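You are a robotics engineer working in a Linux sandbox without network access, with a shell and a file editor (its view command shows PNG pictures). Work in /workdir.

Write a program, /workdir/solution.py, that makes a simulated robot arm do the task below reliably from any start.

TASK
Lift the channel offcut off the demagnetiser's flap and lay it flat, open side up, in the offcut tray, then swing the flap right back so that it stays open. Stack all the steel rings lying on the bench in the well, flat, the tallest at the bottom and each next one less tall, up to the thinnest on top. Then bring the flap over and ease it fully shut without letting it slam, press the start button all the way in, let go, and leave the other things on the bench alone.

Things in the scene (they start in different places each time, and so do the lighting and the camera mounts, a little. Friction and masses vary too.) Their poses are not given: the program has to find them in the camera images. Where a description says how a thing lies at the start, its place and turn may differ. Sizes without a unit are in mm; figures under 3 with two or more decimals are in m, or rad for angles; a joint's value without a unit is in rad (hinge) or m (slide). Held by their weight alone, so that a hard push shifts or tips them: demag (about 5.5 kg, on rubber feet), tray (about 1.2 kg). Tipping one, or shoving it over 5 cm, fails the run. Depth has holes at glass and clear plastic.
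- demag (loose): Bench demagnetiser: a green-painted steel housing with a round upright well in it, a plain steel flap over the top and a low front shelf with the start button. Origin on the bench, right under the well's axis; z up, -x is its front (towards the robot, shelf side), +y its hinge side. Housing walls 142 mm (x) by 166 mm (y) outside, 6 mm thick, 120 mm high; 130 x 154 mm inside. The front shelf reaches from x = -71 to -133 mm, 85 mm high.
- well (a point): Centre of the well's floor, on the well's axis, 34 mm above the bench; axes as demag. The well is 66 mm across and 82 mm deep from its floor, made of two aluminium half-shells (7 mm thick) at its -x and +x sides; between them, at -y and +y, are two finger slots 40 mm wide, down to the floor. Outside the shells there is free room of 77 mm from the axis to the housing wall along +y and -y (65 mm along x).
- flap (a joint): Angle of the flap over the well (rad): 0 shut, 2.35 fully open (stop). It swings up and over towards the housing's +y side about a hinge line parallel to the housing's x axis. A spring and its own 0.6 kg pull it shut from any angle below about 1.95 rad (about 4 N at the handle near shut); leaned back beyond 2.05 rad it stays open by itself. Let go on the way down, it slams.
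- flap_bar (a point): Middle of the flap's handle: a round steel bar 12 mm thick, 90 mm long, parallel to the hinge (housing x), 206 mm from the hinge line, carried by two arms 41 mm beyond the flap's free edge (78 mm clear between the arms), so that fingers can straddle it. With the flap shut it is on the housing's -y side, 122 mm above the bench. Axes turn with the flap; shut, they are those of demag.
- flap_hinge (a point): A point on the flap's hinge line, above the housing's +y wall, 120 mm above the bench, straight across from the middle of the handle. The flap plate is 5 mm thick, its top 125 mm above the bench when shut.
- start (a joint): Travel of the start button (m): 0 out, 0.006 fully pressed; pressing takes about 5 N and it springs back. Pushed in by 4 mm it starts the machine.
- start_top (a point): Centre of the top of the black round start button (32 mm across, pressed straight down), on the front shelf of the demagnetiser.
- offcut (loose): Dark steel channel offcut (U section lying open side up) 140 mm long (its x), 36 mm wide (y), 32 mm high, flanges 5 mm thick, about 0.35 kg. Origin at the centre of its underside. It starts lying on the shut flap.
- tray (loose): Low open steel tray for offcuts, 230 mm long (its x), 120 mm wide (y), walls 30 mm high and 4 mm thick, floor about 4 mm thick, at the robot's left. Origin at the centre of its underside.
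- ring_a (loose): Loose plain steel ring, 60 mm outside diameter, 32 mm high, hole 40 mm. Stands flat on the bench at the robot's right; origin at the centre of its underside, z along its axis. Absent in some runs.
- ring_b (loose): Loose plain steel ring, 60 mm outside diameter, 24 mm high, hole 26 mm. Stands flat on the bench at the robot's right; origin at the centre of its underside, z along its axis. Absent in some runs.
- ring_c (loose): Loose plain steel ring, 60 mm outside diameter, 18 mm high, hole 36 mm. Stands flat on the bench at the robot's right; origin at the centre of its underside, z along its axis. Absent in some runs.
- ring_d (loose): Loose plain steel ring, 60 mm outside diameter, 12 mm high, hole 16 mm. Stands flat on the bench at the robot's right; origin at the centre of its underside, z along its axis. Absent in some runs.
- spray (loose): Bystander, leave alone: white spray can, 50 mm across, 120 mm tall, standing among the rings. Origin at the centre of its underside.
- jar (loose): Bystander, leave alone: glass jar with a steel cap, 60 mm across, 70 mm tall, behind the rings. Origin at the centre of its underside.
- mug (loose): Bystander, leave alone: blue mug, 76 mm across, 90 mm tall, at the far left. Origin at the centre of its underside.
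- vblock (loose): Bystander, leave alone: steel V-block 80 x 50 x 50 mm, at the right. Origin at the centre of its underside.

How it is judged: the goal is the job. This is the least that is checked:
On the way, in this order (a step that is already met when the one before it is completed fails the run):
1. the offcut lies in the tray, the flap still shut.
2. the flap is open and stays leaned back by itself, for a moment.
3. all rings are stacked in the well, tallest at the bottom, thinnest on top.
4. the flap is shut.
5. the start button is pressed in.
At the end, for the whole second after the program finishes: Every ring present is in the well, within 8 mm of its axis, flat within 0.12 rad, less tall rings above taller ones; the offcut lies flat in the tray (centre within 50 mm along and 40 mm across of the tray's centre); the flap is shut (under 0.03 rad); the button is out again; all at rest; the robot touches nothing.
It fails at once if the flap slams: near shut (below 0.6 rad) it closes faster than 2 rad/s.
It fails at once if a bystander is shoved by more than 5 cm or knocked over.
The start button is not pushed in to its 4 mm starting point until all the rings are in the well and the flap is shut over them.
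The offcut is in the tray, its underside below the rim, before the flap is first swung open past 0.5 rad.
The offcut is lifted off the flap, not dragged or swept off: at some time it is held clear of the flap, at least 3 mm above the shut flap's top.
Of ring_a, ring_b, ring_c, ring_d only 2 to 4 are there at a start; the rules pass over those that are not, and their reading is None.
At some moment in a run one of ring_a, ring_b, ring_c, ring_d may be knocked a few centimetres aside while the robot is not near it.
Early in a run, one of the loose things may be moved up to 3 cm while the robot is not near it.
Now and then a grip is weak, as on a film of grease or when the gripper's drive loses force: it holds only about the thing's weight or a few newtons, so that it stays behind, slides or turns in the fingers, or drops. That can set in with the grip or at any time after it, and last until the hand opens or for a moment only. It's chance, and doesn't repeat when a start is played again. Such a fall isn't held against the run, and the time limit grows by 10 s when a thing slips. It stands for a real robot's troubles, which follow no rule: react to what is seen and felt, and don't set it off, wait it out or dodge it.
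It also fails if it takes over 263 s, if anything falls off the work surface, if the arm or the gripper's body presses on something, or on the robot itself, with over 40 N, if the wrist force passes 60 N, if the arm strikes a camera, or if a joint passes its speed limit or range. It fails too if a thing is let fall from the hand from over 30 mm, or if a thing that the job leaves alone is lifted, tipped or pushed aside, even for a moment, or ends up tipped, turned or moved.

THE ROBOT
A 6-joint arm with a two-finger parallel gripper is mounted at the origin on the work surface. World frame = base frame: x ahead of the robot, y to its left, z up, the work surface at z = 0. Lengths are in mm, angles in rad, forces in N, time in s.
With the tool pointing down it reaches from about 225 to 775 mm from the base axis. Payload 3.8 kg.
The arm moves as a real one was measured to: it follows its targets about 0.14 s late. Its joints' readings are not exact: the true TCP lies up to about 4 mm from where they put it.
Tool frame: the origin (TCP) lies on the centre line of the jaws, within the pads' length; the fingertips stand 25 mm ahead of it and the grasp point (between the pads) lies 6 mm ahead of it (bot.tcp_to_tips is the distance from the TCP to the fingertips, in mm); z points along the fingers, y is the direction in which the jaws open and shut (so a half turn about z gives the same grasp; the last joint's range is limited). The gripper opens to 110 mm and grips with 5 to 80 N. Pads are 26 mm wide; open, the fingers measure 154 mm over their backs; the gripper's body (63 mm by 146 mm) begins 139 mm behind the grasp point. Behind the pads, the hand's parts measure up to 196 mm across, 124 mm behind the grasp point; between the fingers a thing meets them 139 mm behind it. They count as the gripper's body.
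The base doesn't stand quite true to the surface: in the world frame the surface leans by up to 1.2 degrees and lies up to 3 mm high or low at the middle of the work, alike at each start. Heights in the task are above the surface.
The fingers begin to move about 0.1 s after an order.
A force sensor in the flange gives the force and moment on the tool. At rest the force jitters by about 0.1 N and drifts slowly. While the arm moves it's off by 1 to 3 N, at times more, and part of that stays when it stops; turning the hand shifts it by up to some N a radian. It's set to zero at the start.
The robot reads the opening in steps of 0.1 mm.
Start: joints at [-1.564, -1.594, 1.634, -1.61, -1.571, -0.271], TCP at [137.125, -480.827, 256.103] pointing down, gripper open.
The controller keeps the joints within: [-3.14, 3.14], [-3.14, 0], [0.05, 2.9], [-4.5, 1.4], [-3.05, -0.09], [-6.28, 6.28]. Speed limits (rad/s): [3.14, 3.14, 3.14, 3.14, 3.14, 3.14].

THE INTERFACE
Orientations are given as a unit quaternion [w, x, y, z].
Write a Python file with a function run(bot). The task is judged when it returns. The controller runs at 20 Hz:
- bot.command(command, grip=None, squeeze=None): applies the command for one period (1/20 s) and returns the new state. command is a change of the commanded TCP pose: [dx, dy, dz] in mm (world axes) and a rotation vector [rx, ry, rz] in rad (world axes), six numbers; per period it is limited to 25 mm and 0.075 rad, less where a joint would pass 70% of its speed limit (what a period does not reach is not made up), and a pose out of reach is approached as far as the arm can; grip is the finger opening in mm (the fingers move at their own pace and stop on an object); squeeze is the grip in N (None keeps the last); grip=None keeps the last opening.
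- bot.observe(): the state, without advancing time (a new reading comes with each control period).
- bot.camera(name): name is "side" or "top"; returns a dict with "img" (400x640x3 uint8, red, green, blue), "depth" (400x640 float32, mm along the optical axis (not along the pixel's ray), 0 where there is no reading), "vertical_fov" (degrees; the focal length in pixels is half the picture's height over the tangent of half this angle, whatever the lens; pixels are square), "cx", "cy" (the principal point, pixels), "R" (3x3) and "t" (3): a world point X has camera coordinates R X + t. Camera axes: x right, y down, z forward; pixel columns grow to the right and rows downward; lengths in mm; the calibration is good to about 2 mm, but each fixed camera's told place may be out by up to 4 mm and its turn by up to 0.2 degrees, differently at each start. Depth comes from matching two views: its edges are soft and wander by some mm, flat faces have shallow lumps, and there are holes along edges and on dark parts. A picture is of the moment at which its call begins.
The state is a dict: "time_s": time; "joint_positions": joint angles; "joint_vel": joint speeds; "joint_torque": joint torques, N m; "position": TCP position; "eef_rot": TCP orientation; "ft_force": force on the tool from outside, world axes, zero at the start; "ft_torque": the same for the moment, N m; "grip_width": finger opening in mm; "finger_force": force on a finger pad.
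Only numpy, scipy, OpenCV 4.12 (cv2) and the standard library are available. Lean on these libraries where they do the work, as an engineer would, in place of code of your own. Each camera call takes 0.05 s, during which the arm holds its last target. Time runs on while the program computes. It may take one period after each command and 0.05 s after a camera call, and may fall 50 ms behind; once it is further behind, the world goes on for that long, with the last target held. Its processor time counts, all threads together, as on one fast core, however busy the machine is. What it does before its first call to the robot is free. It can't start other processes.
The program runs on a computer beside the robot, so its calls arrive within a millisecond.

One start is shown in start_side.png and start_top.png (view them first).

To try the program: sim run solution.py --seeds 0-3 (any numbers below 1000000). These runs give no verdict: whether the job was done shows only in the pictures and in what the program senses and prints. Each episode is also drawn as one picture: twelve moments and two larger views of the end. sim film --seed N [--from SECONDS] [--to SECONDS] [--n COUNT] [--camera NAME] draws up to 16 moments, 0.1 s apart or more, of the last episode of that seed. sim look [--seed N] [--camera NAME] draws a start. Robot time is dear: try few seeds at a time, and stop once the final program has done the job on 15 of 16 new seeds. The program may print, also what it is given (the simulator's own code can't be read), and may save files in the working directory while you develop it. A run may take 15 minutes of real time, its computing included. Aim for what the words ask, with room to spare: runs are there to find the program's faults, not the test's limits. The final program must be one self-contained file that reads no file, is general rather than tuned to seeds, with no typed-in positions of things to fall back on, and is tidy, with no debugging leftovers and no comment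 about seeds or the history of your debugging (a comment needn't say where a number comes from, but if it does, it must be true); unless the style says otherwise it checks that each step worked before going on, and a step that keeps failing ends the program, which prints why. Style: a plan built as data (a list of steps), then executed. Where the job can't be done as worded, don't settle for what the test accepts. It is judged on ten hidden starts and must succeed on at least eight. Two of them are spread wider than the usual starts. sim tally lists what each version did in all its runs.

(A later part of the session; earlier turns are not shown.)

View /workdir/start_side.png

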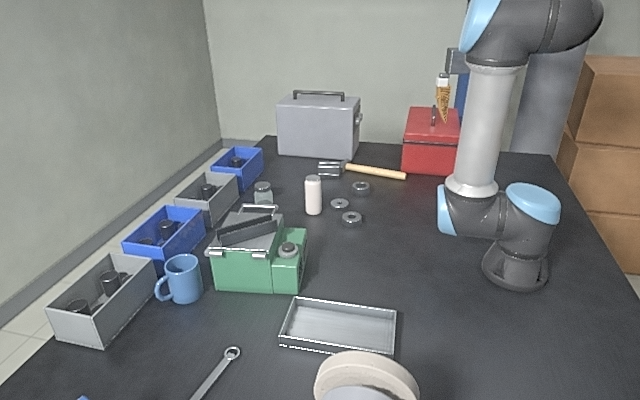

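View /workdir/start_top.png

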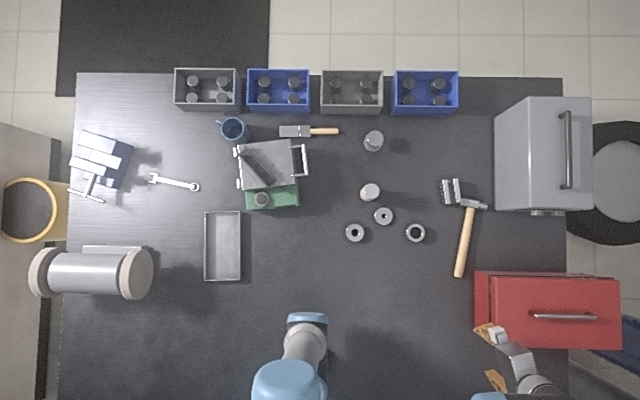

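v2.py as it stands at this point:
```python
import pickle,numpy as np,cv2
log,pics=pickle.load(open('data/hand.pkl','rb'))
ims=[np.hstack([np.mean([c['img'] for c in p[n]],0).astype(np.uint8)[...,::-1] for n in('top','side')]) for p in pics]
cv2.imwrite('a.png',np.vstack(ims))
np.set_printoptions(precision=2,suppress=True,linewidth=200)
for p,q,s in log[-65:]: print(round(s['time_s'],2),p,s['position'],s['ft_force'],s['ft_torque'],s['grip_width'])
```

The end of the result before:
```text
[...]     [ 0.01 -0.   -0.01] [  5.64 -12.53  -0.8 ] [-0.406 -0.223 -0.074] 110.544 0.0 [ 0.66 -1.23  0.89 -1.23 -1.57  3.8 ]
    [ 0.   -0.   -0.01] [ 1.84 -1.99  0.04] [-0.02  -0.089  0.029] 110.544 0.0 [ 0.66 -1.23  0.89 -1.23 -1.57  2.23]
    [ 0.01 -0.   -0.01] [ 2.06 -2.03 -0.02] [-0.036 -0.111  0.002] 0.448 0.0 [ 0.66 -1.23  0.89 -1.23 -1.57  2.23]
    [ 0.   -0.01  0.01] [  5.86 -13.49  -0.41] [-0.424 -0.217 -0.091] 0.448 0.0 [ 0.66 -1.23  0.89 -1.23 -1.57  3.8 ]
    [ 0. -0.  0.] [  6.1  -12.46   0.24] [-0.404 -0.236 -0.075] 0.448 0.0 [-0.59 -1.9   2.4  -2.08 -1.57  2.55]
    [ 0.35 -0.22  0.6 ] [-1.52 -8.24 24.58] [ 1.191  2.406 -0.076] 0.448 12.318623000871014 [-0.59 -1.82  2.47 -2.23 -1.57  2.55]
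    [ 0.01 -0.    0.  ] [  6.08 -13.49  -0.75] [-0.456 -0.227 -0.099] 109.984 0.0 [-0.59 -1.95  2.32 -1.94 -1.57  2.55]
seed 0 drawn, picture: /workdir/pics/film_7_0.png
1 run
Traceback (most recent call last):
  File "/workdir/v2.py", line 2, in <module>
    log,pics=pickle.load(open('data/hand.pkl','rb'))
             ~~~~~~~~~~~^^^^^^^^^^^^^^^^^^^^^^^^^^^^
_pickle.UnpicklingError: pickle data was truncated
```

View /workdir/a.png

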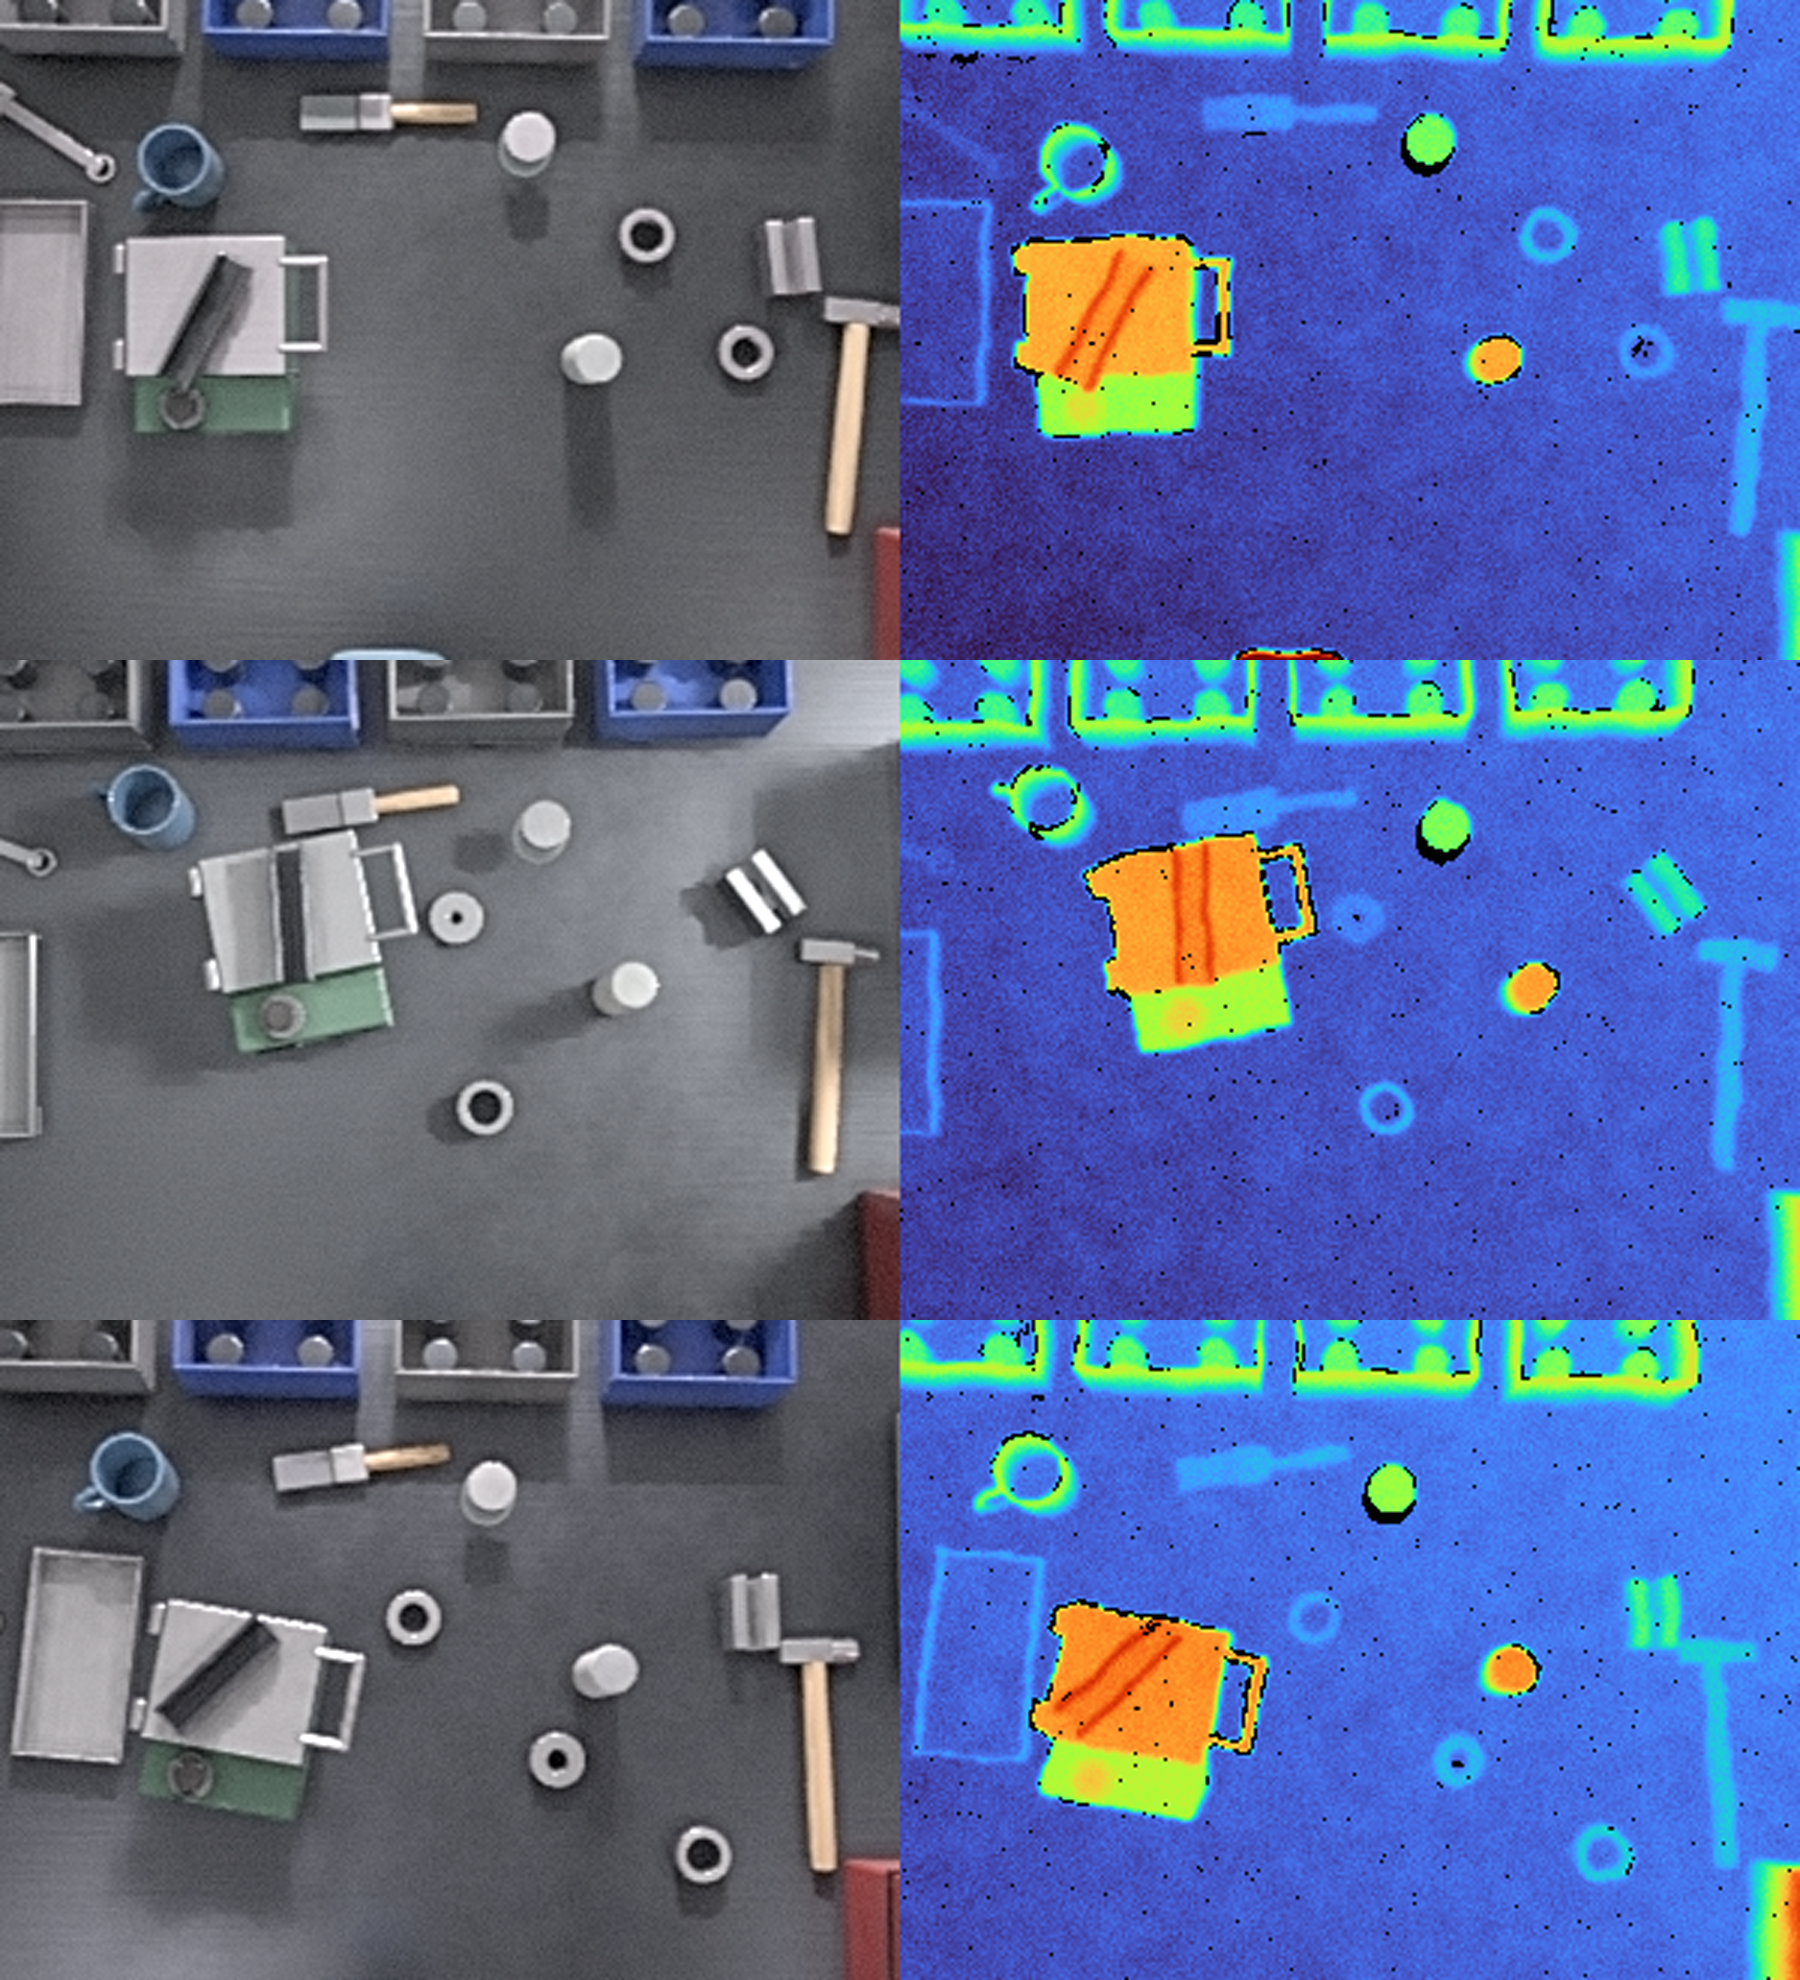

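```bash
cd /workdir; ls -la data/hand.pkl; cat > v2.py <<'E'
import pickle,numpy as np,cv2
u=pickle._Unpickler(open('data/hand.pkl','rb'))
try:u.load()
except Exception as e: print(e)
vals=list(u.memo.values())
log=[v for v in vals if isinstance(v,list) and len(v)>100][0]
cams=[v for v in vals if isinstance(v,dict) and 'img' in v and 't' in v]
print(len(cams))
g=[cams[i:i+4] for i in range(0,len(cams)-3,4)]
pickle.dump(g,open('data/handg.pkl','wb'))
im=[np.mean([c['img'] for c in q],0).astype(np.uint8)[...,::-1] for q in g]
if len(im)%2: im.append(im[-1]*0)
cv2.imwrite('a.png',np.vstack([np.hstack(im[i:i+2]) for i in range(0,len(im),2)]))
np.set_printoptions(precision=2,suppress=True,linewidth=200)
for p,q,s in log[-65:-15]: print(round(s['time_s'],2),p,s['position'],s['ft_force'],s['ft_torque'],s['grip_width'])
for p,q,s in log[:80:2]: print(round(s['time_s'],2),p,s['position'],s['ft_force'],s['ft_torque'],s['grip_width'])
print([s['grip_width'] for p,q,s in log[-20:]])
E
python3 v2.py
```

View /workdir/a.png

View /workdir/pics/film_7_0.png

```text
-rw-r--r-- 1 agent agent 67108864 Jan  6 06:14 data/hand.pkl

37
23.75 [330. -60.  27.] [330.   -60.    28.29] [  5.51 -13.02  -0.16] [-0.43 -0.22 -0.1 ] 0.448
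23.8 [330.  -60.   26.5] [330.01 -60.    27.8 ] [  6.4  -13.06  -0.17] [-0.45 -0.24 -0.07] 0.448
23.85 [330. -60.  26.] [330.01 -60.01  27.3 ] [  6.51 -12.87  -0.29] [-0.44 -0.25 -0.09] 0.448
23.9 [330.  -60.   25.5] [330.01 -60.    26.8 ] [  6.4  -12.87  -0.47] [-0.44 -0.24 -0.08] 0.448
23.95 [330. -60.  25.] [330.01 -60.01  26.3 ] [  6.73 -12.89  -0.65] [-0.43 -0.22 -0.09] 0.448
24.0 [330.  -60.   24.5] [330.01 -60.01  25.8 ] [  5.75 -13.14  -0.75] [-0.44 -0.24 -0.08] 0.448
24.05 [330. -60.  24.] [330.   -60.01  25.3 ] [  6.41 -12.6   -1.22] [-0.43 -0.25 -0.11] 0.448
24.1 [330.  -60.   23.5] [330.   -60.    24.79] [  6.6  -12.94  -0.85] [-0.44 -0.24 -0.09] 0.448
24.15 [330. -60.  23.] [330.   -60.    24.29] [  6.66 -12.82  -0.17] [-0.45 -0.24 -0.09] 0.448
24.2 [330.  -60.   22.5] [330.   -60.    23.79] [  6.83 -13.16  -0.24] [-0.46 -0.24 -0.1 ] 0.448
24.25 [330. -60.  22.] [330.   -60.01  23.3 ] [  7.31 -12.85   0.01] [-0.43 -0.28 -0.09] 0.448
24.3 [330.  -60.   21.5] [330.   -60.    22.79] [  6.97 -13.41  -0.4 ] [-0.47 -0.24 -0.1 ] 0.448
24.35 [330. -60.  21.] [330.   -60.    22.29] [  6.99 -13.41   0.1 ] [-0.46 -0.28 -0.1 ] 0.448
24.4 [330.  -60.   20.5] [330.02 -60.01  21.8 ] [  6.46 -13.45   1.11] [-0.44 -0.23 -0.1 ] 0.448
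24.45 [330. -60.  20.] [330.09 -60.06  21.38] [  4.58 -12.83   6.95] [-0.11  0.3  -0.09] 0.448
24.5 [330. -60.  20.] [330.18 -60.12  21.02] [  2.28 -11.32  13.73] [ 0.36  1.03 -0.08] 0.448
24.55 [330. -60.  20.] [330.26 -60.17  20.78] [ 0.88 -9.6  19.17] [ 0.74  1.65 -0.08] 0.448
24.6 [330. -60.  20.] [330.3  -60.19  20.68] [-0.33 -8.61 22.42] [ 0.98  2.01 -0.07] 0.448
24.65 [330. -60.  20.] [330.33 -60.21  20.63] [-1.43 -8.34 23.88] [ 1.08  2.23 -0.09] 0.448
24.7 [330. -60.  20.] [330.34 -60.21  20.61] [-1.62 -8.15 23.94] [ 1.14  2.32 -0.08] 0.448
24.75 [330. -60.  20.] [330.35 -60.21  20.6 ] [-1.82 -8.16 24.49] [ 1.15  2.37 -0.07] 0.448
24.8 [330. -60.  20.] [330.34 -60.22  20.59] [-1.55 -7.51 24.69] [ 1.18  2.37 -0.07] 0.448
24.85 [330. -60.  20.] [330.36 -60.23  20.6 ] [-1.91 -8.14 24.67] [ 1.16  2.38 -0.08] 0.448
24.9 [330. -60.  20.] [330.35 -60.22  20.59] [-1.62 -8.15 24.72] [ 1.16  2.4  -0.07] 0.448
24.95 [330. -60.  20.] [330.35 -60.22  20.6 ] [-1.52 -8.24 24.58] [ 1.19  2.41 -0.08] 0.448
25.0 [330.   -60.    20.58] [330.35 -60.22  20.6 ] [-1.93 -8.05 24.47] [ 1.16  2.37 -0.09] 0.448
25.05 [330.   -60.    22.24] [330.3  -60.18  20.73] [-0.56 -8.76 20.91] [ 0.97  2.05 -0.05] 0.448
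25.1 [330.   -60.    24.86] [330.19 -60.12  21.2 ] [  2.12 -10.59   9.93] [ 0.31  0.97 -0.07] 0.448
25.15 [330.   -60.    28.32] [330.03 -60.    22.27] [  5.94 -12.97  -1.23] [-0.42 -0.22 -0.08] 0.448
25.2 [330.  -60.   32.5] [329.92 -59.94  24.23] [  5.98 -12.93  -0.94] [-0.41 -0.2  -0.08] 0.448
25.25 [330.   -60.    37.28] [329.91 -59.94  27.1 ] [  7.07 -14.69  -0.73] [-0.45 -0.24 -0.09] 0.448
25.3 [330.   -60.    42.54] [329.93 -59.96  30.75] [  5.75 -13.05  -0.71] [-0.43 -0.21 -0.08] 0.448
25.35 [330.   -60.    48.16] [329.97 -59.99  35.06] [  4.81 -12.99  -1.09] [-0.43 -0.23 -0.1 ] 0.448
25.4 [330.   -60.    54.02] [330.   -60.01  39.91] [  6.35 -12.93  -0.64] [-0.45 -0.28 -0.12] 0.448
25.45 [330. -60.  60.] [330.05 -60.04  45.2 ] [  5.97 -12.69  -1.38] [-0.41 -0.24 -0.09] 0.448
25.5 [330.   -60.    65.98] [330.08 -60.06  50.79] [  6.64 -12.76  -0.76] [-0.43 -0.23 -0.06] 0.448
25.55 [330.   -60.    71.84] [330.11 -60.07  56.57] [  6.64 -13.79  -1.3 ] [-0.43 -0.24 -0.09] 0.448
25.6 [330.   -60.    77.46] [330.14 -60.09  62.44] [  7.23 -14.12  -1.42] [-0.44 -0.24 -0.1 ] 0.448
25.65 [330.   -60.    82.72] [330.16 -60.11  68.25] [  6.21 -12.84  -0.86] [-0.44 -0.25 -0.09] 0.448
25.7 [330.  -60.   87.5] [330.17 -60.12  73.89] [  5.06 -13.67   0.58] [-0.45 -0.21 -0.07] 0.448
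25.75 [330.   -60.    91.68] [330.17 -60.12  79.25] [  5.3  -12.56   1.34] [-0.44 -0.23 -0.09] 0.448
25.8 [330.   -60.    95.14] [330.17 -60.11  84.19] [  5.36 -13.12  -0.97] [-0.43 -0.24 -0.1 ] 0.448
25.85 [330.   -60.    97.76] [330.18 -60.12  88.62] [  6.18 -13.54  -0.13] [-0.43 -0.22 -0.08] 0.448
25.9 [330.   -60.    99.42] [330.17 -60.11  92.38] [  6.32 -12.74  -0.83] [-0.46 -0.24 -0.1 ] 0.448
25.95 [330. -60. 100.] [330.17 -60.11  95.39] [  6.93 -13.1    0.97] [-0.46 -0.25 -0.09] 0.448
26.0 [330. -60. 100.] [330.16 -60.11  97.51] [  6.09 -12.84   0.81] [-0.43 -0.24 -0.08] 0.448
26.05 [330. -60. 100.] [330.15 -60.09  98.78] [  6.15 -12.88   0.67] [-0.42 -0.25 -0.09] 0.448
26.1 [330. -60. 100.] [330.1  -60.06  99.42] [  6.44 -12.99   0.72] [-0.44 -0.24 -0.09] 9.520000000000001
26.15 [330. -60. 100.] [330.06 -60.04  99.72] [  6.47 -13.33  -0.32] [-0.44 -0.24 -0.1 ] 26.432000000000002
26.2 [330. -60. 100.] [330.04 -60.02  99.87] [  6.   -13.35  -0.57] [-0.44 -0.24 -0.1 ] 45.92
0.05 [ 137.49 -480.3   256.25] [ 137.14 -480.82  256.11] [ 0.01 -0.14  0.03] [-0.02  0.01 -0.  ] 110.544
0.15 [ 140.33 -476.28  257.36] [ 137.62 -480.09  256.25] [-0.54 -0.08 -0.04] [-0.07  0.07  0.02] 110.544
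0.25 [ 145.67 -468.7   259.46] [ 139.89 -476.84  257.11] [-0.5  -0.74 -0.81] [-0.11  0.07  0.01] 110.544
0.35 [ 153.2  -458.04  262.41] [ 144.54 -470.27  258.87] [-0.41  1.26  0.67] [-0.09  0.06  0.02] 110.544
0.45 [ 162.57 -444.76  266.09] [ 151.43 -460.64  261.64] [ 0.42 -0.8   0.43] [-0.1   0.05  0.01] 110.544
0.55 [ 173.45 -429.34  270.35] [ 160.24 -448.25  265.12] [ 0.36 -0.25 -2.15] [-0.08  0.02 -0.  ] 110.544
0.65 [ 185.5  -412.26  275.08] [ 170.68 -433.59  269.22] [0.77 0.93 0.24] [-0.05 -0.01 -0.  ] 110.544
0.75 [ 198.39 -394.    280.14] [ 182.39 -417.12  273.82] [-0.37 -2.3   0.81] [-0.05 -0.06 -0.  ] 110.544
0.85 [ 211.78 -375.02  285.39] [ 195.03 -399.33  278.77] [ 3.37 -3.21  0.02] [-0.09 -0.11  0.01] 110.544
0.95 [ 225.34 -355.8   290.71] [ 208.26 -380.72  284.02] [ 2.4  -3.31 -1.27] [-0.08 -0.11  0.01] 110.544
1.05 [ 238.73 -336.83  295.96] [ 221.73 -361.66  289.24] [ 3.99 -2.   -0.25] [-0.09 -0.17  0.  ] 110.544
1.15 [ 251.62 -318.56  301.02] [ 235.11 -342.7   294.47] [ 5.62 -2.76 -0.45] [-0.09 -0.19 -0.02] 110.544
1.25 [ 263.67 -301.48  305.75] [ 248.08 -324.32  299.56] [ 4.62 -3.39  0.13] [-0.1  -0.19  0.  ] 110.544
1.35 [ 274.55 -286.07  310.02] [ 260.28 -306.97  304.35] [ 4.92 -2.79 -2.39] [-0.11 -0.24 -0.02] 110.544
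1.45 [ 283.92 -272.79  313.69] [ 271.38 -291.14  308.73] [ 6.02 -5.78 -0.5 ] [-0.11 -0.24 -0.01] 110.544
1.55 [ 291.45 -262.12  316.64] [ 281.07 -277.28  312.55] [ 6.17 -3.68 -0.25] [-0.11 -0.28 -0.02] 110.544
1.65 [ 296.8  -254.54  318.74] [ 289.01 -265.9   315.68] [ 7.68 -3.61  0.25] [-0.09 -0.33 -0.05] 110.544
1.75 [ 299.63 -250.52  319.85] [ 294.88 -257.46  318.01] [ 7.38 -4.09 -1.39] [-0.09 -0.31 -0.03] 110.544
1.85 [ 299.93 -249.19  320.  ] [ 298.35 -252.44  319.39] [ 7.65 -5.47 -0.67] [-0.13 -0.32 -0.04] 110.544
1.95 [ 299.44 -243.    320.  ] [ 299.52 -249.51  319.84] [ 8.14 -5.99 -0.87] [-0.28 -0.29 -0.04] 110.544
2.05 [ 298.52 -231.48  320.  ] [ 299.42 -244.01  319.84] [ 8.18 -6.91 -0.73] [-0.35 -0.28 -0.02] 110.544
2.15 [ 297.24 -215.52  320.  ] [ 298.74 -233.96  319.93] [ 6.17 -6.15 -1.26] [-0.34 -0.27 -0.03] 110.544
2.25 [ 295.68 -196.    320.  ] [ 297.66 -219.39  319.97] [ 7.32 -7.66  0.85] [-0.34 -0.24 -0.04] 110.544
2.35 [ 293.91 -173.81  320.  ] [ 296.3  -201.05  320.03] [ 7.49 -8.3  -1.43] [-0.37 -0.28 -0.03] 110.544
2.45 [ 291.99 -149.85  320.  ] [ 294.7  -179.79  320.08] [ 6.92 -7.02 -0.91] [-0.33 -0.27 -0.04] 110.544
2.55 [ 290. -125.  320.] [ 292.94 -156.49  320.12] [ 7.27 -9.08 -0.52] [-0.35 -0.29 -0.06] 110.544
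2.65 [ 288.01 -100.15  320.  ] [ 291.07 -132.05  320.14] [ 7.82 -9.67 -0.52] [-0.32 -0.25 -0.05] 110.544
2.75 [286.09 -76.19 320.  ] [ 289.15 -107.37  320.12] [ 8.05 -8.69 -1.96] [-0.34 -0.26 -0.07] 110.544
2.85 [284.32 -54.   320.  ] [287.24 -83.32 320.12] [  7.56 -12.39   0.44] [-0.33 -0.26 -0.07] 110.544
2.95 [282.76 -34.48 320.  ] [285.39 -60.81 320.1 ] [  7.75 -10.92   0.79] [-0.31 -0.25 -0.07] 110.544
3.05 [281.48 -18.52 320.  ] [283.71 -40.71 320.09] [  7.24 -12.96   0.52] [-0.33 -0.27 -0.1 ] 110.544
3.15 [280.56  -7.   320.  ] [282.24 -23.9  320.07] [  6.94 -11.89  -1.27] [-0.33 -0.24 -0.09] 110.544
3.25 [280.07  -0.81 320.  ] [281.1  -11.28 320.06] [  6.67 -12.59   0.3 ] [-0.3  -0.23 -0.1 ] 110.544
3.35 [280.   0. 320.] [280.38  -3.69 320.05] [  5.78 -13.39  -0.11] [-0.31 -0.21 -0.11] 110.544
3.45 [280.   0. 320.] [280.1   -0.89 320.05] [  5.53 -12.86  -0.19] [-0.4  -0.19 -0.08] 110.544
3.55 [280.   0. 320.] [280.03  -0.2  319.99] [  5.72 -12.85  -0.43] [-0.42 -0.2  -0.1 ] 110.544
3.65 [280.   0. 320.] [280.01  -0.05 320.  ] [  5.49 -12.74  -0.56] [-0.43 -0.21 -0.1 ] 110.544
3.75 [280.   0. 320.] [280.    -0.01 320.  ] [  5.72 -12.8   -0.98] [-0.43 -0.23 -0.09] 110.544
4.25 [280.14   0.57 320.07] [280.01   0.01 320.  ] [  5.64 -12.84  -0.53] [-0.45 -0.21 -0.09] 110.544
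4.35 [281.24   4.98 320.62] [280.2    0.77 320.09] [  5.36 -14.02  -1.44] [-0.56 -0.19 -0.09] 110.544
[0.448, 0.448, 9.520000000000001, 26.432000000000002, 45.92, 66.416, 87.24799999999999, 102.032, 107.184, 108.976, 109.648, 109.872, 109.984, 109.984, 109.984, 109.984, 109.984, 109.984, 109.984, 109.984]
```

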